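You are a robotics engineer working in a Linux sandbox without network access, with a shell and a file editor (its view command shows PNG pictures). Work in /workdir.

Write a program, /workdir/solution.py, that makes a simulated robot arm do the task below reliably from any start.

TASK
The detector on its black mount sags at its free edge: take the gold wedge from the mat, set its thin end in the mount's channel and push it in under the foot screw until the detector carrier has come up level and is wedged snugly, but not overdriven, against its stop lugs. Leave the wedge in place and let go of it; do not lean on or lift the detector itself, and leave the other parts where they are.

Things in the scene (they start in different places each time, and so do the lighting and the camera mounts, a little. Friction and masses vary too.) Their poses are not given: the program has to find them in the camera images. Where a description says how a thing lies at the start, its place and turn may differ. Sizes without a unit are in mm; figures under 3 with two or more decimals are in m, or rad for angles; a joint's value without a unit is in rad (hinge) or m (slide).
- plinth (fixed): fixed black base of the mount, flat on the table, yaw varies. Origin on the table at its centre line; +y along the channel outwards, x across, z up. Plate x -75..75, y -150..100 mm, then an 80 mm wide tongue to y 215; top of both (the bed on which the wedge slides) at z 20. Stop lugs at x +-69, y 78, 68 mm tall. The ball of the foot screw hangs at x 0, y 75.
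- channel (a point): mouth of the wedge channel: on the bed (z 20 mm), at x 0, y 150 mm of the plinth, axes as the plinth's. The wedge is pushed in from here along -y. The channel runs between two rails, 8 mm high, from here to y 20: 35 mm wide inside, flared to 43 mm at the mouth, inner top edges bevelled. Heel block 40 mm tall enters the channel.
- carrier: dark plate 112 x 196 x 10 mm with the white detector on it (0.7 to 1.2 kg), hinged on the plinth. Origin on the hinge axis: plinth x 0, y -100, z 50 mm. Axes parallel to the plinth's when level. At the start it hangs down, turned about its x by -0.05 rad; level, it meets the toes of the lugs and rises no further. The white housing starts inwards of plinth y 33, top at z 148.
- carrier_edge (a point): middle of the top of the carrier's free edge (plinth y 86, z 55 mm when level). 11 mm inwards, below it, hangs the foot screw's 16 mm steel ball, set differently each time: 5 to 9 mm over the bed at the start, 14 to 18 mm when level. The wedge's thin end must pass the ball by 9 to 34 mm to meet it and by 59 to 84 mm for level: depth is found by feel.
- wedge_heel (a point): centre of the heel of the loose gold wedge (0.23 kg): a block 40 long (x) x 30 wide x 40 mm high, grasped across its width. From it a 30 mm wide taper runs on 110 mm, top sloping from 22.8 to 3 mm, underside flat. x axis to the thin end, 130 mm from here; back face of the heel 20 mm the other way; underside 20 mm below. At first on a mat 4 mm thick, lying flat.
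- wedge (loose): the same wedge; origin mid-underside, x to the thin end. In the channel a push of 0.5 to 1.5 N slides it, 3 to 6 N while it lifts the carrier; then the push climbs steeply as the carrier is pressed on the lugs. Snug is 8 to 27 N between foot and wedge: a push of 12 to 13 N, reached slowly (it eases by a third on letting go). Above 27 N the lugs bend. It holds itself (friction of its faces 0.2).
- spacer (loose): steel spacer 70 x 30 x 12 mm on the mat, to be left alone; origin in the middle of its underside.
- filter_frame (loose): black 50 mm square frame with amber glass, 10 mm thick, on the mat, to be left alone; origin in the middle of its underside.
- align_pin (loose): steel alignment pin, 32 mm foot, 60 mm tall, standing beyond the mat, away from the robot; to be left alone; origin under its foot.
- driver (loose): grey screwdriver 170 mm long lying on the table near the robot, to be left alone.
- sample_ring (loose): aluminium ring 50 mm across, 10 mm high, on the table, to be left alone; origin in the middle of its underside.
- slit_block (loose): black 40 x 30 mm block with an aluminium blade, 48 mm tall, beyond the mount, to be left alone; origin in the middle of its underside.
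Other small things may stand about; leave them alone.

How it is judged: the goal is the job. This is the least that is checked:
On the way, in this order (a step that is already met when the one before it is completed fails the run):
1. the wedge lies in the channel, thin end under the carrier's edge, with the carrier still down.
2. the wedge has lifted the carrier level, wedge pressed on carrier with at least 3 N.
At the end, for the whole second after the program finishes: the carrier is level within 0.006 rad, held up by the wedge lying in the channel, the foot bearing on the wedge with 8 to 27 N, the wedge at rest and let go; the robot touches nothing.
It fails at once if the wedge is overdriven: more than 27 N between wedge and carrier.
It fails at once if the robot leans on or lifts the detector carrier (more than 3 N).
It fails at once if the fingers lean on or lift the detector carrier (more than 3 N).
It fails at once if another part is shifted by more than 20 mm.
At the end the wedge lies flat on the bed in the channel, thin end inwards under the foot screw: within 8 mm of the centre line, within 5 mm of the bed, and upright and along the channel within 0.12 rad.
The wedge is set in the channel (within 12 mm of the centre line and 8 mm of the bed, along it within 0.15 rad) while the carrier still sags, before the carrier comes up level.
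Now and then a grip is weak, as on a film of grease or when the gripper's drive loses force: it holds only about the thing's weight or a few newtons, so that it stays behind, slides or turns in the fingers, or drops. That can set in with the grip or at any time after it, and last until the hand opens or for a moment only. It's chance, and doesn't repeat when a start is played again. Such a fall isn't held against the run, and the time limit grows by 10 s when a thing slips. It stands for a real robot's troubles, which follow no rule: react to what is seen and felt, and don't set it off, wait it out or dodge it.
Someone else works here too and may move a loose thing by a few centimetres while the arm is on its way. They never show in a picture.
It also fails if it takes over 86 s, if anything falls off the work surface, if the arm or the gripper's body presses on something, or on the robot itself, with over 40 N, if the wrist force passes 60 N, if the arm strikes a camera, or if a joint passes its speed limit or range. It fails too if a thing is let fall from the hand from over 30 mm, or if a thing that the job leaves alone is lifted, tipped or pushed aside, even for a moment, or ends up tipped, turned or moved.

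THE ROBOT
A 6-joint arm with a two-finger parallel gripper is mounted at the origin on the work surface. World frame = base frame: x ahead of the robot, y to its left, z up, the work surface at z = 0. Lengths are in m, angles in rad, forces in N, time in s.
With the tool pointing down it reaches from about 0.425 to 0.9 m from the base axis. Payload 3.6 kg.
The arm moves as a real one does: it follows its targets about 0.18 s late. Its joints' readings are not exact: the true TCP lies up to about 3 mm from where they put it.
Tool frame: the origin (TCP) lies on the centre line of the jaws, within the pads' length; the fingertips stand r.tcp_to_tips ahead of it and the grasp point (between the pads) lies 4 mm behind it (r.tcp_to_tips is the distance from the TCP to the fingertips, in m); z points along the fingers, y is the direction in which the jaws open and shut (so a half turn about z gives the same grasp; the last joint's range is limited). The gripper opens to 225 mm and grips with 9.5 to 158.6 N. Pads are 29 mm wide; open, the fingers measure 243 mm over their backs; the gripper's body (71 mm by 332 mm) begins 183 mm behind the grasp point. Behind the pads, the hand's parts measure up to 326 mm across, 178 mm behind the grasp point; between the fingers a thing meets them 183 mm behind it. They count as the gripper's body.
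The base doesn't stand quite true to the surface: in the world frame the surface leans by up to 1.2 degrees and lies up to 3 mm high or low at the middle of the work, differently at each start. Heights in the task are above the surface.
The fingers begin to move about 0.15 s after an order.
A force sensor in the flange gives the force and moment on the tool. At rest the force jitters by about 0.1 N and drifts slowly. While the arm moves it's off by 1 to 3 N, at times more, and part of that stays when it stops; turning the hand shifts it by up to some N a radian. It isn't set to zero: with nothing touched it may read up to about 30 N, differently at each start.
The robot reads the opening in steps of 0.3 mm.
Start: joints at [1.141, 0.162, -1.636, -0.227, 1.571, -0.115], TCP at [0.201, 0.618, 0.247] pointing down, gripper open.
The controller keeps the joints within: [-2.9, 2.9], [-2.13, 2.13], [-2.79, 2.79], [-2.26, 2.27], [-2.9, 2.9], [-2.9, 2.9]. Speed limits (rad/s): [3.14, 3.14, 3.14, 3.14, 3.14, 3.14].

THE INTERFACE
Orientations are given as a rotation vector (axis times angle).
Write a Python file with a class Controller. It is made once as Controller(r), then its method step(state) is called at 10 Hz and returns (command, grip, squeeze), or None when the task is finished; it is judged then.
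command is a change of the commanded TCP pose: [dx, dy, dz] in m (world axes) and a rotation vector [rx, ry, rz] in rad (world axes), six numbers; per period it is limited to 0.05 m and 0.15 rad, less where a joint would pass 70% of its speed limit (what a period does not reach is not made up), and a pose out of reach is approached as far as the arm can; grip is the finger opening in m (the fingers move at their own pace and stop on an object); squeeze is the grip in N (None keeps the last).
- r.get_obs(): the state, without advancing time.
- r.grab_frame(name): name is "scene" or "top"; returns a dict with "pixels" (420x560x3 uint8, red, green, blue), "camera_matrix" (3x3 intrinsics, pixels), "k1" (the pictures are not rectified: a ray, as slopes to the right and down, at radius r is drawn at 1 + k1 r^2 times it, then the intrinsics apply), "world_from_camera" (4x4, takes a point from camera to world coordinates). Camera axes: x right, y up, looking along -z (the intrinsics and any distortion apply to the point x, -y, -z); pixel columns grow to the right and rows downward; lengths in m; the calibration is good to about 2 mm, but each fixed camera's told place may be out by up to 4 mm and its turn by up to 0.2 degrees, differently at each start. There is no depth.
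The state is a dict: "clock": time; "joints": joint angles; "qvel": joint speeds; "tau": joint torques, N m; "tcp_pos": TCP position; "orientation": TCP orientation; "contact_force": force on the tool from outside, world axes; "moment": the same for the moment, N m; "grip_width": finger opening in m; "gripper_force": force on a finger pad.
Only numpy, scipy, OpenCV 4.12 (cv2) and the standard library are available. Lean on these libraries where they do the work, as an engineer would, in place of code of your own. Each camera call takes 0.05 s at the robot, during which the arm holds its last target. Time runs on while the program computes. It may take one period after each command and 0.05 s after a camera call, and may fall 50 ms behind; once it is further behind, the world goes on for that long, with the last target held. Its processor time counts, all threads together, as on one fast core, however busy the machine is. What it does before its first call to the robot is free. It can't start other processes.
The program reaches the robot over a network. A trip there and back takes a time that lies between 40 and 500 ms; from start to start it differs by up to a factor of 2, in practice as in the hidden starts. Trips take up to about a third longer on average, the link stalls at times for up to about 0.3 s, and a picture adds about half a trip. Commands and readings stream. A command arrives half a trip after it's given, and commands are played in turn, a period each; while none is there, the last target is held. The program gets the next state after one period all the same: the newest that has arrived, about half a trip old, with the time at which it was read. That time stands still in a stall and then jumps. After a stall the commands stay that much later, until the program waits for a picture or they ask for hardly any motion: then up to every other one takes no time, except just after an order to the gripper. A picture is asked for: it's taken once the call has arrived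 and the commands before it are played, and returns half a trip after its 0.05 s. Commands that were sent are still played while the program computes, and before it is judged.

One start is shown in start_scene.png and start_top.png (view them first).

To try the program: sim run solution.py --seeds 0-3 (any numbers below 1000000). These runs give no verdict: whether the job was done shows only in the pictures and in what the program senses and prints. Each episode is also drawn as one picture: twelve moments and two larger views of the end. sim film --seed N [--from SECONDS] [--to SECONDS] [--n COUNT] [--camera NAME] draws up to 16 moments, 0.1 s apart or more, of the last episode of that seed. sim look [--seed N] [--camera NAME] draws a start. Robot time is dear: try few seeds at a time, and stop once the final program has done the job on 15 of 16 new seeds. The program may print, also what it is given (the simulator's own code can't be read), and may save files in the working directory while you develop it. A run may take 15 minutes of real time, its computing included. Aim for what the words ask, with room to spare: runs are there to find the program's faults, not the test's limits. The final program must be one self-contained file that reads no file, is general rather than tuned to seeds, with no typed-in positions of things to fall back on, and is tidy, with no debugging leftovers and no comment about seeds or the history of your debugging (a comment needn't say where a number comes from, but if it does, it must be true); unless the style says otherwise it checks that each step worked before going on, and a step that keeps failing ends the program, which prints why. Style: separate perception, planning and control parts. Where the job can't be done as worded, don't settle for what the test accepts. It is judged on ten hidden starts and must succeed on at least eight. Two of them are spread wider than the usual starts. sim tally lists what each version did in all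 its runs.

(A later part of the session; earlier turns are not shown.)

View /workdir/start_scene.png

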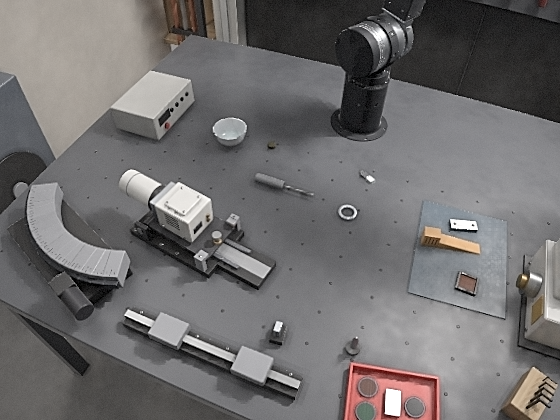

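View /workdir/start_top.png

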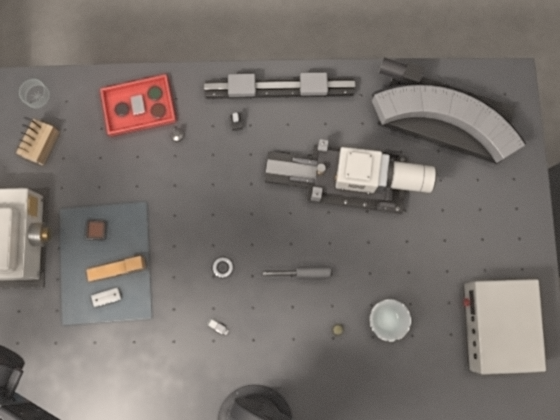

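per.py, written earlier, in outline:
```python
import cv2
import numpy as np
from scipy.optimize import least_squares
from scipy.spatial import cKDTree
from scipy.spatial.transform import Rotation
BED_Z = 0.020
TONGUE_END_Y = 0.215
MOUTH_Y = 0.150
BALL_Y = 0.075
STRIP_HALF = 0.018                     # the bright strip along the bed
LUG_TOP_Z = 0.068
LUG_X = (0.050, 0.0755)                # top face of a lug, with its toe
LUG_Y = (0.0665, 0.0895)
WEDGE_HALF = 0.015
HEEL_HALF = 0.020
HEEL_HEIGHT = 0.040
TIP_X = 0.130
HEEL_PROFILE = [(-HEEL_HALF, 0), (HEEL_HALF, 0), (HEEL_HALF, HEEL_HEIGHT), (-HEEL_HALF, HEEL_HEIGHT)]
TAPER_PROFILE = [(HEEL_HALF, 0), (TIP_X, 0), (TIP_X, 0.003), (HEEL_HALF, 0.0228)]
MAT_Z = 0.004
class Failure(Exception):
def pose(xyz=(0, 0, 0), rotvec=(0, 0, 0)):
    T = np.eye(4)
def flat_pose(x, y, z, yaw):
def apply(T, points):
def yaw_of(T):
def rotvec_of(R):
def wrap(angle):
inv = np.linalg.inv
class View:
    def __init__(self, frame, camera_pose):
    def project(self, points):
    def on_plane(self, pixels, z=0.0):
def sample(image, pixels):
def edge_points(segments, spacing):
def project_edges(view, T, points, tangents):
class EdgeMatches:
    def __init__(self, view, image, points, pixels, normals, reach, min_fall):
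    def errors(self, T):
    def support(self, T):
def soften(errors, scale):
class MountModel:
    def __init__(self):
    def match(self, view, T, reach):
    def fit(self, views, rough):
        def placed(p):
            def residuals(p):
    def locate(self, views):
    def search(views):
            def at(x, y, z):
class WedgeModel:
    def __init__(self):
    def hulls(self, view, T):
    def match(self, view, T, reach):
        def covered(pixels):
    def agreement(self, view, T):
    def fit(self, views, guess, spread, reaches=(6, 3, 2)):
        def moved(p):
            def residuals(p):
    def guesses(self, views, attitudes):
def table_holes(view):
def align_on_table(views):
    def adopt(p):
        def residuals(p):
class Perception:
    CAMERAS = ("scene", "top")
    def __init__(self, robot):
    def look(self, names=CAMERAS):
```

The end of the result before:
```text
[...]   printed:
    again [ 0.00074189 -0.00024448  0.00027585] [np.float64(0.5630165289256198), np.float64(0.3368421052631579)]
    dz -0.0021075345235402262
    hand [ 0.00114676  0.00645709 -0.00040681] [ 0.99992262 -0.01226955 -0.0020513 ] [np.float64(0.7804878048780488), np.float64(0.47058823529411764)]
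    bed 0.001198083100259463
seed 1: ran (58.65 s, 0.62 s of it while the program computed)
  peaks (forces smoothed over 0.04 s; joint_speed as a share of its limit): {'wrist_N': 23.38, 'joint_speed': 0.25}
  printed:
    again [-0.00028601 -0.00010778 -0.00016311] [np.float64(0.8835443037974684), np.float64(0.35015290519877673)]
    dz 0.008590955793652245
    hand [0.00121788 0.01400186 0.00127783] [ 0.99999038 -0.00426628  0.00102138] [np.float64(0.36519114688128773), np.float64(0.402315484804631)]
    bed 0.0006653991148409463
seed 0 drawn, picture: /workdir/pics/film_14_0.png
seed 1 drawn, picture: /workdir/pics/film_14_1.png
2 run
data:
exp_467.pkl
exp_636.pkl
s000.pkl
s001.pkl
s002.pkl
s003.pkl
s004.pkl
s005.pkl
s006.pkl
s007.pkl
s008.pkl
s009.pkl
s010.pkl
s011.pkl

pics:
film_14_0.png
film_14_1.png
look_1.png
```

View /workdir/pics/film_14_0.png

```bash
cd /workdir; cat > a.py <<'E'
from per import *
import pickle,sys
np.set_printoptions(precision=2,suppress=True,linewidth=200)
rows=[]
for fn in ('467','636'):
    log,fr,M,cams,WT=pickle.load(open('data/exp_%s.pkl'%fn,'rb'))
    R=(WT@M)[:3,:3];f0=log[0]['contact_force'];m0=log[0]['moment']
    for i,l in enumerate(log):
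        if fn=='467' and (l['tag'] in('touch','hold','back','lower','close') or i%3==0) or fn=='636' and (l['tag'] in('push1','push2','back','hold') and i%3==0):
            print('%.2f'%l['clock'],l['tag'],apply(inv(M),l['hand'][:3])*1e3,(l['meas']-l['hand'])[:3]@M[:3,:3]*1e3,(l['contact_force']-f0)@R,(l['moment']-m0)@R,'%.1f %.1f'%(l['grip_width']*1e3,l['gripper_force']))
    for k in (0,1):
        r=[]
        for tag,h,fs in fr:
            v=View(fs[k],cams[Perception.CAMERAS[k]]);c=v.project(h[:3]).astype(int)
            r.append(cv2.warpAffine(fs[k]['pixels'][:,:,::-1],np.array([[2.2,0,160-2.2*c[0]],[0,2.2,190-2.2*c[1]]]),(320,320),flags=cv2.INTER_CUBIC))
        rows.append(np.hstack(r))
cv2.imwrite('v.png',np.vstack(rows))
E
python3 a.py > o.txt; head -c 29000 o.txt
```

```bash
cd /workdir; tail -c +29000 o.txt
```

View /workdir/v.png

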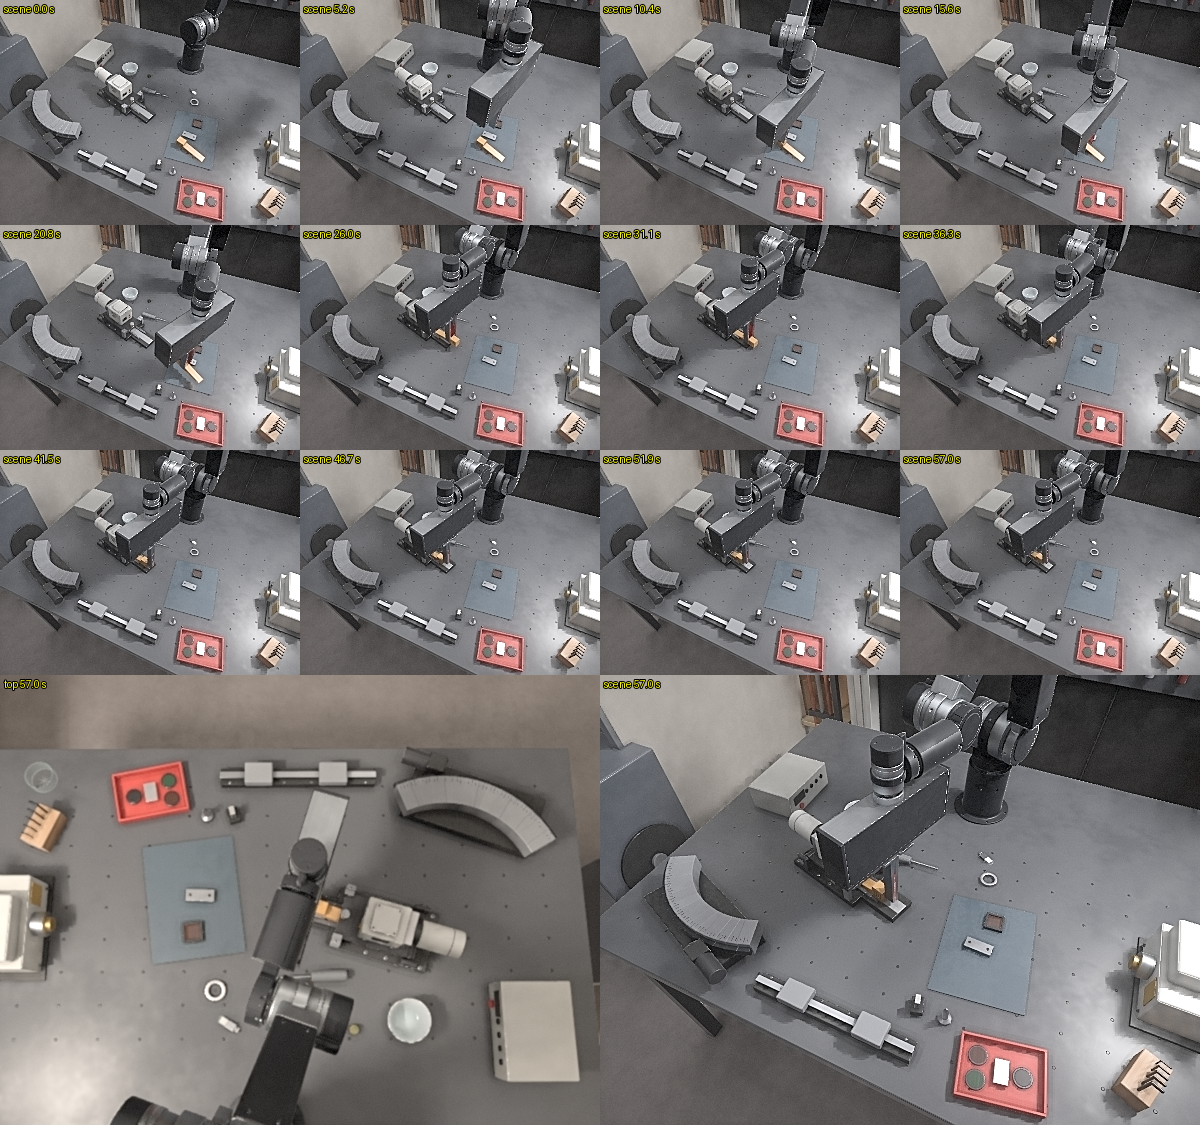

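```text
1.17  [-506.98  770.25  226.1 ] [0. 0. 0.] [0. 0. 0.] [0. 0. 0.] 224.9 0.0
1.50 go [-498.89  765.04  225.  ] [-8.1   5.21  1.13] [-0.06 -0.11  0.08] [0.01 0.   0.01] 224.9 0.0
1.80 go [-476.28  750.48  221.92] [-26.26  17.6    4.61] [-1.46  0.61  0.01] [-0.04  0.11  0.  ] 200.3 0.0
2.14 go [-441.63  728.17  217.21] [-39.39  25.92   6.09] [-1.49  0.87  0.25] [-0.05  0.04 -0.01] 154.3 0.0
2.43 go [-397.45  699.72  211.19] [-56.79  37.12   8.38] [-0.86  0.89 -0.6 ] [-0.03  0.08 -0.01] 115.0 0.0
2.69 go [-346.21  666.73  204.21] [-73.34  47.94  10.65] [-1.6  0.3 -0. ] [-0.04  0.08  0.02] 80.1 0.0
3.02 go [-290.41  630.79  196.61] [-75.5   49.43  10.98] [-0.78 -1.    2.22] [-0.04  0.05  0.01] 34.9 0.0
3.29 go [-232.53  593.52  188.73] [-85.48  55.89  12.34] [-0.23  0.12 -0.13] [-0.04  0.03 -0.01] 1.9 0.0
3.62 go [-175.07  556.52  180.91] [-79.64  52.01  11.46] [-1.29 -0.56 -1.54] [-0.05  0.02  0.03] 0.6 0.0
3.93 go [-120.51  521.39  173.48] [-74.57  49.45  14.8 ] [-1.75  0.52 -0.32] [-0.06  0.06  0.03] 0.6 0.0
4.24 go [-71.34 489.73 166.79] [-68.55  43.52  12.75] [ 0.04 -0.39  1.48] [-0.03  0.02  0.  ] 0.6 0.0
4.52 go [-30.06 463.15 161.16] [-66.29  38.05   8.39] [-0.5   0.32 -0.58] [-0.04  0.01  0.02] 0.6 0.0
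4.83 go [  0.85 443.24 156.96] [-48.38  29.04   6.92] [-0.19 -0.11 -0.33] [-0.05 -0.03  0.02] 0.6 0.0
5.13 go [ 18.9  431.62 154.5 ] [-29.66  19.1    4.42] [-1.66 -0.95 -1.36] [-0.06 -0.03  0.01] 0.6 0.0
5.40 go [ 22.55 429.27 149.92] [-11.75   7.87   6.15] [-1.17  0.3  -0.88] [-0.08 -0.03  0.02] 0.6 0.0
5.72 go [ 22.55 429.27 106.5 ] [-0.46  0.99 47.57] [-0.61 -0.79  0.4 ] [-0.09  0.08  0.01] 0.6 0.0
5.99 go [ 22.55 429.27  63.08] [ 3.79  1.92 72.18] [0.14 1.15 1.71] [-0.05  0.07  0.03] 0.6 0.0
6.33 go [ 22.55 429.27  59.  ] [ 3.92  1.16 23.44] [-1.35 -1.02  0.9 ] [-0.05  0.05  0.02] 0.6 0.0
6.59 go [ 22.55 429.27  59.  ] [2.23 0.17 3.57] [-0.82 -0.18 -0.6 ] [-0.03  0.04  0.01] 0.6 0.0
7.54 touch [ 22.55 429.27  58.5 ] [0.   0.47 1.05] [-0.36  0.37  0.34] [-0.06  0.01  0.  ] 0.6 0.0
7.66 touch [ 22.55 429.27  58.  ] [-0.02  0.48  1.53] [-0.33  0.09  0.22] [-0.03  0.04  0.03] 0.6 0.0
7.76 touch [ 22.55 429.27  57.5 ] [-0.02  0.51  2.05] [-0.29  0.14  0.23] [-0.04  0.02  0.01] 0.6 0.0
7.84 touch [ 22.55 429.27  57.  ] [-0.09  0.47  2.42] [-0.09  0.13  0.51] [-0.04 -0.01  0.  ] 0.6 0.0
7.92 touch [ 22.55 429.27  56.5 ] [-0.06  0.47  2.66] [-0.41  0.31  0.68] [-0.04  0.02 -0.  ] 0.6 0.0
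8.04 touch [ 22.55 429.27  56.  ] [0.   0.5  2.71] [-0.51  0.13  0.32] [-0.04  0.01  0.  ] 0.6 0.0
8.14 touch [ 22.55 429.27  55.5 ] [-0.03  0.5   2.7 ] [-0.49 -0.03  0.58] [-0.04  0.01  0.01] 0.6 0.0
8.26 touch [ 22.55 429.27  55.  ] [-0.04  0.46  2.59] [-0.12 -0.03  0.61] [-0.06  0.02  0.04] 0.6 0.0
8.36 touch [ 22.55 429.27  54.5 ] [-0.02  0.48  2.62] [-0.52 -0.6   0.72] [-0.05  0.04  0.02] 0.6 0.0
8.47 touch [ 22.55 429.27  54.  ] [-0.03  0.46  2.57] [-0.8  -0.24  0.69] [-0.06  0.03  0.  ] 0.6 0.0
8.54 touch [ 22.55 429.27  53.5 ] [0.   0.47 2.71] [-0.39  0.06  0.57] [-0.05  0.01  0.01] 0.6 0.0
8.65 touch [ 22.55 429.27  53.  ] [0.01 0.46 2.68] [-0.37 -0.54  0.28] [-0.05  0.03  0.03] 0.6 0.0
8.75 touch [ 22.55 429.27  52.5 ] [-0.    0.47  2.68] [-0.4   0.07  0.47] [-0.05  0.02  0.01] 0.6 0.0
8.86 touch [ 22.55 429.27  52.  ] [0.01 0.47 2.63] [-0.64 -0.08  0.2 ] [-0.04  0.01  0.01] 0.6 0.0
8.96 touch [ 22.55 429.27  51.5 ] [0.01 0.42 2.63] [-0.47 -0.27  0.57] [-0.06  0.03  0.02] 0.6 0.0
9.05 touch [ 22.55 429.27  51.  ] [-0.    0.43  2.66] [-0.76 -0.52  0.53] [-0.04  0.03  0.01] 0.6 0.0
9.15 touch [ 22.55 429.27  50.5 ] [-0.02  0.4   2.62] [-0.59 -0.21  0.61] [-0.05  0.04  0.  ] 0.6 0.0
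9.26 touch [ 22.55 429.27  50.  ] [0.   0.42 2.6 ] [-0.74 -0.25  0.74] [-0.05  0.03  0.01] 0.6 0.0
9.36 touch [ 22.55 429.27  49.5 ] [0.03 0.4  2.62] [-0.58  0.19  0.61] [-0.06  0.02  0.01] 0.6 0.0
9.45 touch [ 22.55 429.27  49.  ] [0.04 0.41 2.69] [-0.62 -0.04  0.63] [-0.05  0.02  0.02] 0.6 0.0
9.49 touch [ 22.55 429.27  48.5 ] [0.02 0.39 2.93] [-0.73 -0.2   0.55] [-0.05  0.01  0.03] 0.6 0.0
9.61 touch [ 22.55 429.27  48.  ] [0.   0.41 2.87] [-0.26 -0.2   0.85] [-0.07  0.02  0.  ] 0.6 0.0
9.74 touch [ 22.55 429.27  47.5 ] [0.03 0.37 2.69] [-0.8  -0.35  0.56] [-0.07  0.02  0.  ] 0.6 0.0
9.85 touch [ 22.55 429.27  47.  ] [-0.11  0.63  2.66] [-0.44 -0.12  0.9 ] [-0.05  0.02  0.01] 0.6 0.0
9.95 touch [ 22.55 429.27  46.5 ] [-0.14  0.69  2.67] [-0.57 -0.16  0.77] [-0.05  0.02  0.02] 0.6 0.0
10.07 touch [ 22.55 429.27  46.  ] [-0.1   0.64  2.59] [-0.6  -0.18  0.62] [-0.05  0.01  0.02] 0.6 0.0
10.16 touch [ 22.55 429.27  45.5 ] [-0.15  0.65  2.61] [-0.65  0.2   0.57] [-0.04  0.02  0.02] 0.6 0.0
10.26 touch [ 22.55 429.27  45.  ] [-0.12  0.64  2.6 ] [-0.91 -0.13  0.51] [-0.05  0.03  0.02] 0.6 0.0
10.34 touch [ 22.55 429.27  44.5 ] [-0.13  0.65  2.7 ] [-0.46 -0.26  0.51] [-0.04  0.02  0.03] 0.6 0.0
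10.46 touch [ 22.55 429.27  44.  ] [-0.13  0.67  2.64] [-0.5  -0.01  0.58] [-0.05  0.01  0.02] 0.6 0.0
10.56 touch [ 22.55 429.27  43.5 ] [-0.1   0.64  2.61] [-0.64  0.03  0.73] [-0.04  0.02  0.04] 0.6 0.0
10.62 touch [ 22.55 429.27  43.  ] [-0.14  0.62  2.76] [-0.47 -0.1   0.77] [-0.05  0.01  0.01] 0.6 0.0
10.76 touch [ 22.55 429.27  42.5 ] [0.01 0.35 2.63] [-0.77 -0.35  0.91] [-0.06  0.02  0.02] 0.6 0.0
10.86 touch [ 22.55 429.27  42.  ] [-0.01  0.39  2.63] [-0.64 -0.13  0.77] [-0.02  0.02  0.02] 0.6 0.0
10.92 touch [ 22.55 429.27  41.5 ] [0.02 0.34 2.84] [-0.38  0.02  0.65] [-0.06  0.    0.01] 0.6 0.0
11.05 touch [ 22.55 429.27  41.  ] [0.01 0.39 2.67] [-0.31  0.2   0.54] [-0.05  0.01  0.02] 0.6 0.0
11.13 touch [ 22.55 429.27  40.5 ] [0.   0.35 2.73] [-0.57 -0.39  0.42] [-0.04  0.01  0.02] 0.6 0.0
11.24 touch [ 22.55 429.27  40.  ] [-0.    0.33  2.67] [-0.71  0.04  0.19] [-0.01  0.02  0.01] 0.6 0.0
11.35 touch [ 22.55 429.27  39.5 ] [-0.01  0.34  2.63] [-0.96 -0.2   0.36] [-0.04  0.03  0.02] 0.6 0.0
11.46 touch [ 22.55 429.27  39.  ] [0.3  0.44 2.91] [-1.83 -1.21  5.82] [-0.45  0.53  0.02] 0.6 2.8
11.55 hold [ 22.55 429.27  39.  ] [0.72 0.62 2.93] [-2.69 -1.21  9.58] [-0.61  0.79 -0.  ] 0.6 4.6
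11.62 hold [ 22.55 429.27  39.  ] [1.05 0.72 2.91] [-3.4  -1.84 12.59] [-0.72  0.91  0.  ] 0.6 6.0
11.76 hold [ 22.55 429.27  39.  ] [1.63 0.98 2.89] [-3.82 -2.28 17.23] [-0.9   1.21  0.03] 0.6 8.3
11.86 hold [ 22.55 429.27  39.  ] [1.92 1.08 2.86] [-4.26 -2.27 18.9 ] [-0.97  1.38  0.02] 0.6 9.1
11.93 hold [ 22.55 429.27  39.  ] [2.04 1.15 2.91] [-4.07 -2.54 18.93] [-0.97  1.29  0.05] 0.6 9.3
12.06 hold [ 22.55 429.27  39.  ] [2.12 1.16 2.87] [-3.98 -2.15 18.87] [-0.95  1.29  0.03] 0.6 9.4
12.16 hold [ 22.55 429.27  39.  ] [2.12 1.18 2.88] [-4.5  -2.29 19.33] [-1.03  1.43  0.02] 0.6 9.6
12.24 hold [ 22.55 429.27  39.  ] [2.12 1.17 2.89] [-4.42 -2.45 19.22] [-1.01  1.45  0.02] 0.6 9.6
12.45 up [ 22.55 429.27  48.55] [ 2.1   1.18 -6.69] [-4.49 -2.55 19.41] [-1.04  1.43  0.03] 0.6 9.6
12.74 up [ 22.55 429.27  51.89] [ 1.73  1.01 -9.98] [ 3.59  2.05 15.85] [ 0.6  -1.27  0.  ] 0.6 7.5
13.04 up [ 22.55 429.27  51.89] [-2.99 -0.85 -5.57] [-0.08 -0.46  0.98] [-0.06  0.01  0.02] 6.9 0.0
13.30 up [ 22.55 429.27  51.89] [-0.69  0.18 -0.71] [-0.46 -0.71 -0.18] [-0.09  0.02  0.04] 40.7 0.0
13.66 up [ 21.78 449.5   51.89] [  0.67 -19.79   0.46] [-0.98 -0.35 -0.08] [-0.05  0.04  0.01] 60.1 0.0
13.92 up [ 21.64 453.25  49.23] [  2.63 -15.67   7.09] [-1.01 -1.88  1.17] [-0.12  0.01  0.04] 60.1 0.0
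14.22 up [ 21.64 453.25  38.35] [ 0.37 -0.84 14.55] [-0.42  0.61  0.75] [0.02 0.01 0.03] 60.1 0.0
14.56 up [ 21.64 453.25  25.23] [ 3.07  1.59 20.94] [ 0.03 -0.01  1.62] [-0.03 -0.04  0.02] 60.1 0.0
14.85 up [ 21.64 453.25  16.6 ] [ 0.72  0.53 14.96] [-0.96 -0.18  0.05] [-0.05  0.02  0.02] 60.1 0.0
15.16 up [ 21.64 453.25  15.89] [0.15 0.24 4.08] [-1.27  0.04  0.08] [-0.06  0.03  0.03] 60.1 0.0
15.46 up [ 21.64 453.25  15.89] [0.13 0.26 0.77] [-0.49  0.05  0.64] [-0.06  0.01  0.02] 60.1 0.0
16.26 close [ 21.64 453.25  15.89] [0.13 0.25 0.58] [-0.55  0.02  0.41] [-0.07  0.03  0.02] 60.1 0.0
16.39 close [ 21.64 453.25  15.89] [0.04 0.24 0.5 ] [-0.62 -0.11  0.53] [-0.05  0.01  0.01] 60.1 0.0
16.49 close [ 21.64 453.25  15.89] [0.11 0.24 0.57] [-0.55 -0.2   0.42] [-0.07  0.02  0.03] 60.1 0.0
16.60 close [ 21.64 453.25  15.89] [0.04 0.24 0.51] [-0.57  0.12  0.27] [-0.02 -0.    0.01] 57.1 0.0
16.70 close [ 21.64 453.25  15.89] [0.08 0.21 0.53] [-0.57  0.17  0.11] [-0.01 -0.01  0.01] 45.4 0.0
16.81 close [ 21.64 453.25  15.89] [0.09 0.24 0.54] [-1.32 -0.12  0.88] [-0.18  0.31  0.01] 31.0 0.6
16.91 close [ 21.64 453.25  15.89] [0.05 0.25 0.52] [-0.25 -0.1   0.39] [-0.07 -0.03  0.02] 29.6 60.0
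17.00 close [ 21.64 453.25  15.89] [0.07 0.23 0.53] [-0.35 -0.16  0.42] [-0.05 -0.02 -0.  ] 29.6 60.0
17.08 close [ 21.64 453.25  15.89] [0.08 0.24 0.53] [-0.28 -0.09  0.41] [-0.06 -0.02  0.02] 29.6 60.0
17.20 close [ 21.64 453.25  15.89] [0.1  0.24 0.54] [-0.24 -0.27  0.43] [-0.05 -0.03  0.  ] 29.6 60.0
17.26 close [ 21.64 453.25  15.89] [0.09 0.25 0.56] [-0.31 -0.04  0.43] [-0.04 -0.03  0.01] 29.6 60.0
17.37 close [ 21.64 453.25  15.89] [0.09 0.22 0.54] [-0.4  -0.12  0.28] [-0.05 -0.02  0.  ] 29.6 60.0
17.68 lift [ 21.64 453.25  27.82] [  0.1    0.23 -11.37] [-0.32 -0.23  0.23] [-0.07 -0.02  0.01] 29.6 60.0
17.99 lift [ 21.64 453.25  49.97] [ -3.29  -1.29 -33.1 ] [-0.9   0.39 -3.36] [-0.06 -0.02  0.04] 29.6 60.0
18.27 lift [ 21.64 453.25  61.89] [ -1.32  -0.05 -22.99] [-0.35 -0.22 -2.11] [-0.02 -0.03  0.03] 29.6 60.0
18.58 lift [ 21.64 453.25  61.89] [-0.26  0.75 -3.11] [-0.91  0.19 -1.44] [-0.03  0.03  0.01] 29.6 60.0
18.89 lift [ 21.64 453.25  61.89] [-0.43  0.73  0.21] [-0.56  0.09 -2.47] [-0.06  0.01  0.02] 29.6 60.0
19.99 carry [ 21.42 450.99  61.89] [0.32 2.45 0.51] [-0.46  0.15 -2.35] [-0.04  0.01  0.02] 29.6 60.0
20.30 carry [ 20.78 444.58  61.89] [2.05 7.82 1.81] [-0.63  0.42 -2.2 ] [-0.03  0.05  0.01] 29.6 60.0
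20.60 carry [ 19.79 434.58  61.89] [ 1.87 12.48  1.4 ] [ 1.02  0.5  -2.26] [-0.04 -0.    0.02] 29.6 60.0
20.90 carry [ 18.5  421.57  61.89] [ 1.49 16.64  0.64] [ 1.24  0.4  -3.02] [-0.04 -0.03  0.03] 29.6 60.0
21.19 carry [ 16.97 406.11  61.89] [ 1.87 20.53  0.66] [ 3.11  0.37 -1.25] [-0.1  -0.03  0.01] 29.6 60.0
21.48 carry [ 15.25 388.76  61.89] [ 2.18 23.78  0.68] [ 3.67 -0.58 -2.06] [-0.13 -0.07  0.01] 29.6 60.0
21.77 carry [ 13.4  370.09  61.89] [ 2.49 26.85  0.68] [ 5.57  0.2  -1.07] [-0.19 -0.07  0.02] 29.6 60.0
22.10 carry [ 11.47 350.67  61.89] [ 2.42 26.2   0.73] [ 7.66 -3.65 -0.84] [-0.28 -0.06  0.03] 29.6 60.0
22.33 carry [  9.53 331.06  61.89] [ 2.86 31.03  0.72] [ 9.02 -3.08 -1.57] [-0.33 -0.04  0.05] 29.6 60.0
22.70 carry [  7.62 311.82  61.89] [ 3.03 33.36  0.71] [ 8.39 -5.52 -1.28] [-0.36 -0.04  0.09] 29.6 60.0
22.93 carry [  5.8  293.53  61.89] [ 3.39 37.18  0.68] [ 7.02 -6.39 -1.5 ] [-0.44  0.03  0.08] 29.6 60.0
23.27 carry [  4.14 276.75  61.89] [ 2.93 32.36  0.73] [  7.85 -10.67  -2.17] [-0.48  0.09  0.1 ] 29.6 60.0
23.60 carry [  2.68 262.04  61.89] [ 2.45 27.72  0.72] [  7.99 -12.06  -1.88] [-0.51  0.17  0.12] 29.6 60.0
23.90 carry [  1.48 249.97  61.89] [ 2.04 23.63  0.72] [  6.21 -13.3   -2.34] [-0.48  0.24  0.14] 29.6 60.0
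24.06 carry [  0.61 241.11  61.89] [ 2.18 24.82  0.74] [  4.38 -14.    -3.21] [-0.49  0.26  0.15] 29.6 60.0
24.48 carry [  0.1  236.02  61.89] [ 1.06 13.62  0.75] [  2.78 -15.55  -1.96] [-0.46  0.3   0.14] 29.6 60.0
24.78 carry [  0.   234.01  61.31] [0.4  7.81 1.31] [  1.61 -15.56  -1.87] [-0.45  0.34  0.16] 29.6 60.0
25.10 carry [  0.   222.91  54.8 ] [-0.   14.13  7.64] [  1.69 -15.54  -2.35] [-0.44  0.36  0.16] 29.6 60.0
25.38 carry [  0.   209.66  47.04] [ 0.37 23.89 15.01] [  1.28 -15.16  -2.23] [-0.37  0.37  0.16] 29.6 60.0
25.67 carry [  0.   206.    44.89] [ 1.01 16.73 12.4 ] [  1.   -15.58  -1.46] [-0.4   0.39  0.16] 29.6 60.0
25.98 carry [  0.   206.    44.89] [0.14 3.68 2.83] [  1.39 -15.82  -1.65] [-0.47  0.35  0.17] 29.6 60.0
26.92 carry [ -0.3  204.33  44.89] [0.32 1.97 0.53] [  1.71 -15.72  -2.03] [-0.42  0.36  0.15] 29.6 60.0
27.29 lower [ -1.15 199.54  44.39] [1.23 6.75 1.07] [  1.76 -15.69  -2.06] [-0.41  0.36  0.15] 29.6 60.0
27.38 lower [ -1.15 199.54  43.89] [1.24 6.32 1.53] [  1.94 -15.17  -2.13] [-0.38  0.35  0.16] 29.6 60.0
27.49 lower [ -1.15 199.54  43.39] [0.19 4.33 1.07] [  1.63 -14.91  -1.31] [-0.39  0.36  0.16] 29.6 60.0
27.62 lower [ -1.15 199.54  42.89] [-0.33  1.78  0.92] [  1.73 -15.51  -1.73] [-0.45  0.34  0.15] 29.6 60.0
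27.73 lower [ -1.15 199.54  42.39] [-0.53  0.74  1.14] [  1.52 -15.6   -2.27] [-0.44  0.36  0.16] 29.6 60.0
27.81 lower [ -1.15 199.54  41.89] [-0.44  0.45  1.64] [  1.84 -15.41  -1.87] [-0.4   0.35  0.17] 29.6 60.0
27.92 lower [ -1.15 199.54  41.39] [-0.22  0.32  2.23] [  1.77 -15.63  -1.99] [-0.39  0.35  0.14] 29.6 60.0
28.02 lower [ -1.15 199.54  40.89] [0.01 0.35 2.85] [  1.58 -15.36  -2.13] [-0.4   0.38  0.16] 29.6 60.0
28.12 lower [ -1.15 199.54  40.39] [0.32 0.36 3.52] [  1.37 -15.52  -1.93] [-0.41  0.38  0.16] 29.6 60.0
28.21 lower [ -1.15 199.54  39.89] [0.55 0.35 4.12] [  1.42 -15.22  -2.16] [-0.42  0.38  0.16] 29.6 60.0
28.32 lower [ -1.15 199.54  39.39] [0.86 0.35 4.68] [  1.4  -15.38  -1.73] [-0.41  0.36  0.16] 29.6 60.0
28.42 lower [ -1.15 199.54  38.89] [0.64 0.35 4.25] [  1.19 -15.68  -1.51] [-0.41  0.36  0.15] 29.6 60.0
28.42 lower [ -1.15 199.54  38.39] [0.64 0.35 4.75] [  1.19 -15.68  -1.51] [-0.41  0.36  0.15] 29.6 60.0
28.42 lower [ -1.15 199.54  37.89] [0.64 0.35 5.25] [  1.19 -15.68  -1.51] [-0.41  0.36  0.15] 29.6 60.0
28.72 lower [ -1.15 199.54  37.39] [0.14 0.29 3.12] [  2.01 -15.24  -1.84] [-0.41  0.35  0.16] 29.6 60.0
28.82 lower [ -1.15 199.54  36.89] [0.07 0.28 3.01] [  1.88 -15.77  -2.13] [-0.41  0.35  0.15] 29.6 60.0
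28.92 lower [ -1.15 199.54  36.39] [0.08 0.28 3.12] [  1.7  -15.72  -1.85] [-0.41  0.36  0.16] 29.6 60.0
29.02 lower [ -1.15 199.54  35.89] [0.07 0.28 3.14] [  1.97 -15.4   -1.36] [-0.41  0.37  0.16] 29.6 60.0
29.12 lower [ -1.15 199.54  35.39] [0.06 0.24 3.16] [  2.07 -15.63  -1.66] [-0.42  0.35  0.15] 29.6 60.0
29.23 lower [ -1.15 199.54  34.89] [0.06 0.27 3.12] [  1.66 -16.32  -1.89] [-0.41  0.37  0.17] 29.6 60.0
29.32 lower [ -1.15 199.54  34.39] [0.05 0.23 3.15] [  1.76 -15.88  -1.51] [-0.4   0.35  0.15] 29.6 60.0
29.38 lower [ -1.15 199.54  33.89] [0.07 0.24 3.37] [  1.6  -15.91  -1.71] [-0.4   0.36  0.16] 29.6 60.0
29.52 lower [ -1.15 199.54  33.39] [0.05 0.26 3.17] [  1.41 -15.38  -1.79] [-0.41  0.38  0.16] 29.6 60.0
29.61 lower [ -1.15 199.54  32.89] [0.05 0.24 3.19] [  1.57 -15.43  -2.18] [-0.41  0.36  0.18] 29.6 60.0
29.68 lower [ -1.15 199.54  32.39] [0.04 0.23 3.31] [  1.69 -15.72  -2.15] [-0.42  0.35  0.17] 29.6 60.0
29.80 lower [ -1.15 199.54  31.89] [0.07 0.24 3.24] [  1.54 -15.54  -1.77] [-0.4   0.37  0.15] 29.6 60.0
29.92 lower [ -1.15 199.54  31.39] [0.06 0.22 3.15] [  1.65 -15.31  -1.92] [-0.41  0.35  0.16] 29.6 60.0
30.02 lower [ -1.15 199.54  30.89] [0.06 0.21 3.16] [  1.54 -15.48  -1.36] [-0.44  0.4   0.15] 29.6 60.0
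30.11 lower [ -1.15 199.54  30.39] [0.24 0.18 3.34] [  1.41 -15.76   0.32] [-0.53  0.47  0.13] 29.6 60.0
30.15 lower [ -1.15 199.54  29.89] [0.28 0.2  3.66] [  1.24 -15.56   1.14] [-0.53  0.51  0.12] 29.6 60.0
30.15 lower [ -1.15 199.54  29.39] [0.28 0.2  4.16] [  1.24 -15.56   1.14] [-0.53  0.51  0.12] 29.6 60.0
30.41 lower [ -1.15 199.54  28.89] [1.51 0.05 4.46] [ -1.05 -15.5   14.53] [-0.6   1.71  0.08] 29.6 60.0
30.52 hold [ -1.15 199.54  28.89] [2.09 0.04 4.44] [ -1.98 -15.71  19.47] [-0.61  2.03  0.1 ] 29.6 60.0
30.62 hold [ -1.15 199.54  28.89] [ 2.62 -0.03  4.39] [ -2.93 -15.83  23.43] [-0.61  2.29  0.08] 29.6 60.0
30.72 hold [ -1.15 199.54  28.89] [ 3.14 -0.02  4.35] [ -3.93 -15.71  27.16] [-0.64  2.49  0.08] 29.6 60.0
30.80 hold [ -1.15 199.54  28.89] [3.57 0.   4.31] [ -4.04 -15.67  30.35] [-0.57  2.68  0.08] 29.6 60.0
30.91 hold [ -1.15 199.54  28.89] [ 3.93 -0.01  4.2 ] [ -7.69 -16.18  37.12] [-0.63  3.96  0.01] 29.6 60.0
31.01 hold [ -1.15 199.54  28.89] [ 4.04 -0.01  4.2 ] [ -8.08 -16.46  37.44] [-0.81  4.06  0.01] 29.6 60.0
31.18 open [ -1.15 199.54  28.89] [ 4.06 -0.01  4.18] [ -9.5  -16.42  39.3 ] [-0.8   4.55 -0.02] 29.6 60.0
31.51 open [ -1.15 199.54  28.89] [ 2.19 -0.06  2.29] [  1.08 -15.71  -0.64] [-0.4   0.37  0.15] 36.0 0.0
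31.81 open [ -1.15 199.54  28.89] [ 1.31 -0.05  1.26] [  1.63 -15.63   0.83] [-0.4   0.39  0.17] 49.9 0.0
32.90 open [ -1.15 199.54  40.3 ] [ -0.27  -0.07 -11.16] [  2.17 -15.77   0.85] [-0.43  0.32  0.16] 50.1 0.0
33.20 open [ -1.15 199.54  61.49] [ -5.66  -0.07 -29.65] [  1.9  -15.18  -1.24] [-0.4   0.39  0.14] 50.1 0.0
33.46 open [ -1.15 199.54  72.89] [ -1.2    0.23 -20.32] [  1.66 -14.71  -0.09] [-0.41  0.35  0.16] 50.1 0.0
33.76 open [ -1.15 208.87  72.89] [-0.05 -8.85 -2.91] [  2.16 -15.79  -0.06] [-0.39  0.36  0.15] 50.1 0.0
34.10 open [ -1.15 230.07  72.89] [  0.31 -25.7    0.79] [  1.61 -16.79   1.15] [-0.49  0.44  0.14] 24.4 0.0
34.39 open [ -1.15 252.97  72.89] [  1.26 -29.64   3.34] [  1.12 -17.2    0.27] [-0.44  0.35  0.15] 0.6 0.0
34.70 open [ -1.15 267.38  72.89] [  0.27 -20.34   1.14] [  1.69 -15.75   0.29] [-0.34  0.37  0.16] 0.6 0.0
34.98 open [ -1.15 268.54  66.8 ] [ 0.11 -6.49  6.71] [  1.54 -16.39   0.01] [-0.38  0.36  0.16] 0.6 0.0
35.27 open [ -1.15 268.54  46.23] [-1.02 -0.19 24.94] [ -0.06 -16.58  -0.44] [-0.43  0.54  0.15] 0.6 0.0
35.58 open [ -1.15 268.54  33.89] [ 1.74  0.54 23.3 ] [  2.91 -16.29   0.48] [-0.43  0.37  0.16] 0.6 0.0
35.86 open [ -1.15 268.54  33.89] [0.22 0.34 5.52] [  1.16 -15.39  -0.18] [-0.41  0.36  0.15] 0.6 0.0
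36.19 open [ -1.15 268.54  33.89] [0.14 0.35 0.75] [  1.83 -15.57   0.93] [-0.42  0.37  0.17] 0.6 0.0
36.50 push1 [ -1.15 264.94  33.89] [0.08 3.93 0.59] [  2.03 -15.52   0.81] [-0.41  0.37  0.16] 0.6 0.0
36.80 push1 [ -1.15 261.34  33.89] [-0.75  7.2  -0.01] [  1.77 -15.17   0.64] [-0.36  0.34  0.15] 0.6 0.0
37.10 push1 [ -1.15 257.74  33.89] [-0.76  5.94 -0.91] [  2.13 -15.9    0.61] [-0.4   0.34  0.17] 0.6 0.0
37.38 push1 [ -1.15 254.14  33.89] [-0.8   5.5  -1.19] [  2.09 -15.37   0.33] [-0.27  0.33  0.17] 0.6 0.2
37.70 push1 [ -1.15 250.54  33.89] [0.03 5.35 0.37] [  1.8  -15.35   0.05] [-0.27  0.37  0.16] 0.6 0.2
38.00 push1 [ -1.15 246.94  33.89] [0.05 5.36 0.53] [  1.76 -14.63  -0.13] [-0.26  0.39  0.16] 0.6 0.2
38.28 push1 [ -1.15 243.34  33.89] [0.09 5.57 0.58] [  1.76 -14.8   -0.37] [-0.26  0.36  0.15] 0.6 0.2
38.58 push1 [ -1.15 239.74  33.89] [0.09 5.58 0.58] [  1.51 -14.83   0.1 ] [-0.25  0.35  0.16] 0.6 0.2
38.81 push1 [ -1.15 236.14  33.89] [0.08 6.47 0.59] [  1.74 -14.84   0.19] [-0.25  0.39  0.15] 0.6 0.2
39.17 push1 [ -1.15 232.54  33.89] [0.07 5.68 0.56] [  1.11 -14.43   0.4 ] [-0.24  0.37  0.15] 0.6 0.3
39.44 push1 [ -1.15 228.94  33.89] [0.04 6.13 0.53] [  1.57 -14.9    0.7 ] [-0.22  0.37  0.17] 0.6 0.3
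39.80 push1 [ -1.15 225.34  33.89] [0.01 5.44 0.52] [  1.24 -15.04   0.2 ] [-0.25  0.37  0.15] 0.6 0.3
40.08 push1 [ -1.15 221.74  33.89] [0.05 5.61 0.54] [  1.43 -15.11   0.05] [-0.22  0.36  0.17] 0.6 0.3
40.36 push1 [ -1.15 218.14  33.89] [0.03 6.04 0.56] [  1.51 -12.11   0.65] [0.64 0.48 0.13] 0.6 1.6
40.70 push1 [ -1.15 214.54  33.89] [0.01 5.59 0.52] [  1.54 -12.37   1.22] [0.7  0.52 0.14] 0.6 1.6
41.00 push1 [ -1.15 210.94  33.89] [0.06 5.53 0.55] [  0.95 -12.13   1.18] [0.74 0.53 0.14] 0.6 1.7
41.29 push1 [ -1.15 207.34  33.89] [0.06 5.61 0.55] [  1.45 -11.97   1.59] [0.75 0.55 0.12] 0.6 1.7
41.58 push1 [ -1.15 203.74  33.89] [0.09 5.84 0.57] [  1.09 -11.92   1.75] [0.76 0.57 0.13] 0.6 1.7
41.87 push1 [ -1.15 200.14  33.89] [0.04 5.95 0.55] [  0.93 -11.97   2.08] [0.76 0.57 0.14] 0.6 1.7
42.19 push1 [ -1.15 196.54  33.89] [0.01 5.65 0.51] [  1.71 -11.6    1.38] [0.78 0.59 0.14] 0.6 1.7
42.50 push1 [ -1.15 192.94  33.89] [0.03 5.3  0.53] [  1.   -12.46   1.68] [0.75 0.61 0.13] 0.6 1.7
42.78 push1 [ -1.15 189.34  33.89] [0.04 5.45 0.53] [  1.42 -11.79   1.59] [0.74 0.61 0.12] 0.6 1.7
43.10 push1 [ -1.15 185.74  33.89] [0.03 5.29 0.52] [  1.15 -12.17   1.79] [0.76 0.64 0.12] 0.6 1.7
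43.40 push2 [ -1.15 184.14  33.89] [0.01 3.31 0.51] [  1.15 -11.95   1.43] [0.74 0.66 0.12] 0.6 1.7
43.67 push2 [ -1.15 183.54  33.89] [0.03 1.39 0.52] [  0.93 -12.14   1.67] [0.72 0.67 0.13] 0.6 1.6
43.99 push2 [ -1.15 182.94  33.89] [0.03 1.18 0.51] [  0.74 -12.5    1.49] [0.7  0.68 0.12] 0.6 1.6
44.27 push2 [ -1.15 182.34  33.89] [-0.    1.17  0.49] [  0.72 -12.23   1.1 ] [0.67 0.69 0.13] 0.6 1.6
44.59 push2 [ -1.15 181.74  33.89] [0.01 1.14 0.51] [  1.06 -12.03   1.3 ] [0.71 0.7  0.13] 0.6 1.6
44.88 push2 [ -1.15 181.14  33.89] [0.04 1.19 0.54] [  0.76 -12.36   1.03] [0.67 0.69 0.1 ] 0.6 1.6
45.20 push2 [ -1.15 180.54  33.89] [0.02 1.13 0.53] [  0.92 -12.49   0.93] [0.71 0.7  0.11] 0.6 1.6
45.48 push2 [ -1.15 179.94  33.89] [0.04 1.11 0.52] [  0.52 -12.55   0.9 ] [0.7  0.71 0.11] 0.6 1.6
45.79 push2 [ -1.15 179.34  33.89] [0.03 0.91 0.53] [  0.65 -12.33   0.99] [0.68 0.7  0.13] 0.6 1.6
46.09 push2 [ -1.15 178.74  33.89] [0.02 0.96 0.52] [  0.68 -12.38   0.89] [0.67 0.72 0.12] 0.6 1.6
46.35 push2 [ -1.15 178.14  33.89] [0.01 1.06 0.51] [  0.52 -12.36   0.65] [0.68 0.72 0.13] 0.6 1.6
46.67 push2 [ -1.15 177.54  33.89] [0.04 1.03 0.54] [  0.52 -12.21   0.96] [0.68 0.75 0.12] 0.6 1.6
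46.98 push2 [ -1.15 176.94  33.89] [0.06 1.01 0.54] [  0.65 -11.83   0.8 ] [0.7  0.73 0.12] 0.6 1.6
47.26 push2 [ -1.15 176.34  33.89] [0.05 1.03 0.55] [  0.6  -12.07   0.94] [0.69 0.74 0.13] 0.6 1.6
47.58 push2 [ -1.15 175.74  33.89] [0.02 1.   0.52] [  0.58 -12.28   1.15] [0.71 0.76 0.14] 0.6 1.6
47.89 push2 [ -1.15 175.14  33.89] [0.01 1.04 0.52] [  0.87 -11.06   1.14] [1.   0.81 0.11] 0.6 2.1
48.18 push2 [ -1.15 174.54  33.89] [0.04 1.34 0.54] [  0.28 -10.06   1.68] [1.42 0.93 0.08] 0.6 2.7
48.50 push2 [ -1.15 173.94  33.89] [0.01 1.65 0.53] [-0.12 -9.11  2.23] [1.78 1.05 0.09] 0.6 3.2
48.79 push2 [ -1.15 173.34  33.89] [0.04 1.99 0.57] [-0.53 -7.72  2.33] [2.15 1.14 0.07] 0.6 3.8
49.06 push2 [ -1.15 172.74  33.89] [0.   2.39 0.54] [-0.75 -6.76  3.23] [2.52 1.26 0.08] 0.6 4.3
49.37 push2 [ -1.15 172.14  33.89] [0.01 2.82 0.54] [-1.06 -5.57  3.75] [2.79 1.35 0.07] 0.6 4.7
49.70 push2 [ -1.15 171.54  33.89] [0.03 3.21 0.58] [-1.35 -3.75  4.36] [3.5  1.52 0.04] 0.6 5.8
49.96 push2 [ -1.15 170.94  33.89] [0.05 3.52 0.57] [-1.56 -3.09  4.38] [3.66 1.56 0.02] 0.6 6.0
50.28 push2 [ -1.15 170.34  33.89] [0.08 3.97 0.56] [-1.84 -1.44  4.23] [4.26 1.77 0.02] 0.6 6.9
50.39 hold [ -1.15 170.34  33.89] [0.1  3.97 0.56] [-2.63 -0.7   4.43] [ 4.48  1.99 -0.  ] 0.6 7.2
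50.50 hold [ -1.15 170.34  33.89] [0.14 3.85 0.57] [-2.08 -2.19  3.85] [4.05 1.73 0.02] 0.6 6.6
50.60 hold [ -1.15 170.34  33.89] [0.15 3.58 0.57] [-2.58 -1.57  3.52] [4.15 1.88 0.01] 0.6 6.8
50.69 hold [ -1.15 170.34  33.89] [0.16 3.48 0.57] [-2.85 -0.67  3.42] [4.45 2.03 0.  ] 0.6 7.2
50.73 hold [ -1.15 170.34  33.89] [0.15 3.49 0.55] [-3.2  -0.78  3.68] [4.47 2.04 0.01] 0.6 7.2
50.89 hold [ -1.15 170.34  33.89] [0.2  3.43 0.59] [-3.29 -0.84  3.52] [ 4.47  2.11 -0.  ] 0.6 7.2
50.98 hold [ -1.15 170.34  33.89] [0.21 3.44 0.6 ] [-3.27 -0.59  3.51] [4.51 2.13 0.01] 0.6 7.2
51.09 hold [ -1.15 170.34  33.89] [0.19 3.42 0.57] [-3.08 -0.72  3.35] [4.49 2.12 0.01] 0.6 7.2
51.20 hold [ -1.15 170.34  33.89] [0.15 3.44 0.54] [-3.19 -0.77  3.45] [ 4.51  2.12 -0.01] 0.6 7.2
51.29 hold [ -1.15 170.34  33.89] [0.16 3.45 0.54] [-3.32 -0.59  3.74] [ 4.5   2.13 -0.01] 0.6 7.2
51.38 hold [ -1.15 170.34  33.89] [0.17 3.43 0.56] [-3.09 -0.5   3.7 ] [4.49 2.11 0.  ] 0.6 7.2
51.49 hold [ -1.15 170.34  33.89] [0.16 3.43 0.56] [-3.19 -0.57  3.67] [ 4.5   2.11 -0.01] 0.6 7.2
51.60 hold [ -1.15 170.34  33.89] [0.16 3.42 0.55] [-3.18 -0.67  3.49] [4.5  2.12 0.01] 0.6 7.2
51.70 hold [ -1.15 170.34  33.89] [0.18 3.45 0.57] [-3.27 -0.72  3.74] [ 4.5   2.14 -0.  ] 0.6 7.2
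51.79 hold [ -1.15 170.34  33.89] [0.18 3.41 0.58] [-3.07 -0.72  3.63] [ 4.51  2.12 -0.  ] 0.6 7.2
51.90 back [ -1.15 170.54  33.89] [0.19 3.24 0.59] [-3.38 -0.74  3.46] [ 4.5   2.13 -0.01] 0.6 7.2
51.98 back [ -1.15 170.74  33.89] [0.17 3.02 0.56] [-3.33 -0.71  3.66] [4.5  2.13 0.01] 0.6 7.2
52.05 back [ -1.15 170.94  33.89] [0.18 2.83 0.57] [-3.37 -0.68  3.47] [ 4.51  2.12 -0.01] 0.6 7.2
52.20 back [ -1.15 171.14  33.89] [0.18 2.62 0.56] [-3.25 -0.73  3.39] [ 4.51  2.12 -0.  ] 0.6 7.2
52.30 back [ -1.15 171.34  33.89] [0.2  2.46 0.58] [-3.18 -0.94  3.62] [ 4.52  2.13 -0.  ] 0.6 7.2
52.40 back [ -1.15 171.54  33.89] [0.18 2.22 0.58] [-3.23 -0.63  3.6 ] [ 4.5   2.12 -0.  ] 0.6 7.2
52.48 back [ -1.15 171.74  33.89] [0.15 2.04 0.54] [-3.12 -0.79  3.56] [ 4.5   2.12 -0.02] 0.6 7.2
52.56 back [ -1.15 171.94  33.89] [0.17 1.83 0.56] [-3.07 -0.77  3.67] [ 4.49  2.13 -0.  ] 0.6 7.2
52.70 back [ -1.15 172.14  33.89] [0.14 1.65 0.53] [-3.35 -0.78  3.56] [ 4.5   2.13 -0.  ] 0.6 7.2
52.74 back [ -1.15 172.34  33.89] [0.18 1.43 0.58] [-3.14 -0.75  3.65] [ 4.51  2.12 -0.02] 0.6 7.2
52.88 back [ -1.15 172.54  33.89] [0.17 1.25 0.58] [-3.31 -0.58  3.5 ] [ 4.5   2.13 -0.  ] 0.6 7.2
52.96 back [ -1.15 172.74  33.89] [0.18 1.04 0.57] [-3.26 -0.85  3.82] [ 4.5   2.11 -0.01] 0.6 7.2
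53.09 back [ -1.15 172.94  33.89] [0.19 0.81 0.56] [-3.22 -0.65  3.26] [ 4.51  2.14 -0.01] 0.6 7.2
53.18 back [ -1.15 173.14  33.89] [0.18 0.63 0.57] [-3.34 -0.43  3.48] [4.49 2.13 0.01] 0.6 7.2
53.29 back [ -1.15 173.34  33.89] [0.17 0.42 0.55] [-3.15 -0.68  3.42] [4.49 2.12 0.01] 0.6 7.2
53.38 back [ -1.15 173.54  33.89] [0.19 0.23 0.58] [-3.17 -0.72  3.44] [4.5  2.11 0.01] 0.6 7.2
53.50 back [ -1.15 173.74  33.89] [0.17 0.04 0.56] [-3.33 -0.72  3.41] [ 4.49  2.12 -0.01] 0.6 7.2
53.58 back [ -1.15 173.94  33.89] [ 0.18 -0.19  0.57] [-3.29 -0.72  3.54] [4.49 2.13 0.02] 0.6 7.2
53.69 back [ -1.15 174.14  33.89] [ 0.16 -0.35  0.55] [-3.22 -0.67  3.51] [4.49 2.13 0.01] 0.6 7.2
53.79 back [ -1.15 174.34  33.89] [ 0.18 -0.57  0.56] [-3.23 -0.58  3.48] [ 4.5   2.13 -0.01] 0.6 7.2
53.89 back [ -1.15 174.34  33.89] [ 0.18 -0.58  0.57] [-3.12 -0.72  3.71] [ 4.5   2.13 -0.01] 0.6 7.2
54.00 back [ -1.15 174.34  33.89] [ 0.16 -0.52  0.57] [-1.06 -5.48  1.84] [2.86 1.42 0.05] 0.6 4.8
54.08 back [ -1.15 174.34  33.89] [ 0.14 -0.5   0.54] [-0.55 -7.62  1.52] [2.14 1.25 0.07] 0.6 3.8
54.18 back [ -1.15 174.34  33.89] [ 0.15 -0.47  0.58] [-0.18 -9.39  1.37] [1.62 1.04 0.09] 0.6 3.0
54.30 back [ -1.15 174.34  33.89] [ 0.19 -0.45  0.6 ] [ 0.12 -9.65  1.2 ] [1.48 1.   0.08] 0.6 2.8
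54.39 back [ -1.15 174.34  33.89] [ 0.15 -0.45  0.56] [-0.04 -9.72  1.29] [1.46 1.01 0.11] 0.6 2.8
54.45 back [ -1.15 174.34  33.89] [ 0.15 -0.45  0.57] [ 0.05 -9.78  1.36] [1.45 1.01 0.09] 0.6 2.8
54.59 back [ -1.15 174.34  33.89] [ 0.18 -0.44  0.59] [-0.11 -9.65  1.19] [1.45 1.   0.1 ] 0.6 2.8
54.70 back [ -1.15 174.34  33.89] [ 0.15 -0.46  0.57] [ 0.15 -9.87  1.2 ] [1.46 1.01 0.09] 0.6 2.8
54.77 back [ -1.15 174.34  33.89] [ 0.15 -0.45  0.57] [ 0.06 -9.58  1.27] [1.45 1.   0.11] 0.6 2.8
7.88 hold [-125.37  467.09   50.  ] [2.04 0.35 2.58] [-2.67 -0.74 19.51] [-0.71  1.58  0.05] 0.6 9.7
8.19 hold [-125.37  467.09   50.  ] [2.57 0.45 2.59] [-3.82 -1.36 22.76] [-0.96  1.95  0.05] 0.6 11.2
25.88 hold [ -1.22 192.    40.59] [ 1.02 -0.18  2.72] [-8.02  9.    9.04] [ 0.39  0.81 -0.  ] 29.4 60.2
26.16 hold [ -1.22 192.    40.59] [ 2.16 -0.5   2.7 ] [-9.79  9.2  17.16] [ 0.64  1.41 -0.  ] 29.4 60.2
31.73 push1 [ -1.22 258.6   44.59] [0.26 2.62 0.57] [-6.41  7.78  0.45] [ 0.22 -0.13  0.02] 0.6 0.0
32.04 push1 [ -1.22 255.    44.59] [0.18 6.21 0.44] [-6.16  7.83  0.45] [ 0.21 -0.12  0.03] 0.6 0.0
32.33 push1 [ -1.22 251.4   44.59] [0.05 6.14 0.34] [-5.97  8.82  0.39] [ 0.39 -0.14  0.05] 0.6 0.3
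32.59 push1 [ -1.22 247.8   44.59] [-0.14  5.66  0.22] [-6.14  8.82 -0.24] [ 0.38 -0.15  0.04] 0.6 0.3
32.92 push1 [ -1.22 244.2   44.59] [-0.38  5.18  0.03] [-5.82  8.83  0.69] [ 0.4  -0.16  0.04] 0.6 0.3
33.22 push1 [ -1.22 240.6   44.59] [-0.64  5.31 -0.17] [-6.22  9.01  0.61] [ 0.38 -0.13  0.05] 0.6 0.3
33.54 push1 [ -1.22 237.    44.59] [-0.92  5.13 -0.38] [-6.35  9.64  0.35] [ 0.38 -0.15  0.05] 0.6 0.3
33.83 push1 [ -1.22 233.4   44.59] [-0.22  5.22  0.11] [-5.68  8.88 -0.12] [ 0.35 -0.16  0.05] 0.6 0.2
34.13 push1 [ -1.22 229.8   44.59] [0.52 5.   0.65] [-6.17  8.63 -0.4 ] [ 0.37 -0.11  0.03] 0.6 0.2
34.44 push1 [ -1.22 226.2   44.59] [0.71 4.89 0.79] [-6.13  8.82 -0.13] [ 0.36 -0.13  0.04] 0.6 0.2
34.72 push1 [ -1.22 222.6   44.59] [0.82 5.23 0.85] [-6.18  8.62 -0.42] [ 0.35 -0.13  0.04] 0.6 0.2
35.02 push1 [ -1.22 219.    44.59] [0.44 5.35 0.6 ] [-6.31  8.45  0.43] [ 0.4  -0.13  0.04] 0.6 0.3
35.33 push1 [ -1.22 215.4   44.59] [0.23 4.83 0.5 ] [-6.02  8.72  0.21] [ 0.4  -0.13  0.03] 0.6 0.3
35.61 push1 [ -1.22 211.8   44.59] [0.2  5.13 0.48] [-6.16  8.62  0.38] [ 0.4  -0.13  0.04] 0.6 0.3
35.92 push1 [ -1.22 208.2   44.59] [0.21 4.95 0.5 ] [-6.32  9.29  0.79] [ 0.38 -0.13  0.05] 0.6 0.3
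36.23 push1 [ -1.22 204.6   44.59] [0.18 5.01 0.47] [-6.19  9.01 -0.04] [ 0.38 -0.14  0.03] 0.6 0.3
36.52 push1 [ -1.22 201.    44.59] [0.19 5.   0.49] [-5.97  8.98  0.01] [ 0.4  -0.14  0.04] 0.6 0.3
36.82 push1 [ -1.22 197.4   44.59] [0.22 5.17 0.49] [-6.23 10.43  0.11] [ 0.95 -0.12  0.03] 0.6 1.1
37.13 push1 [ -1.22 193.8   44.59] [0.22 5.1  0.48] [-6.1  12.1   0.92] [ 1.45
```

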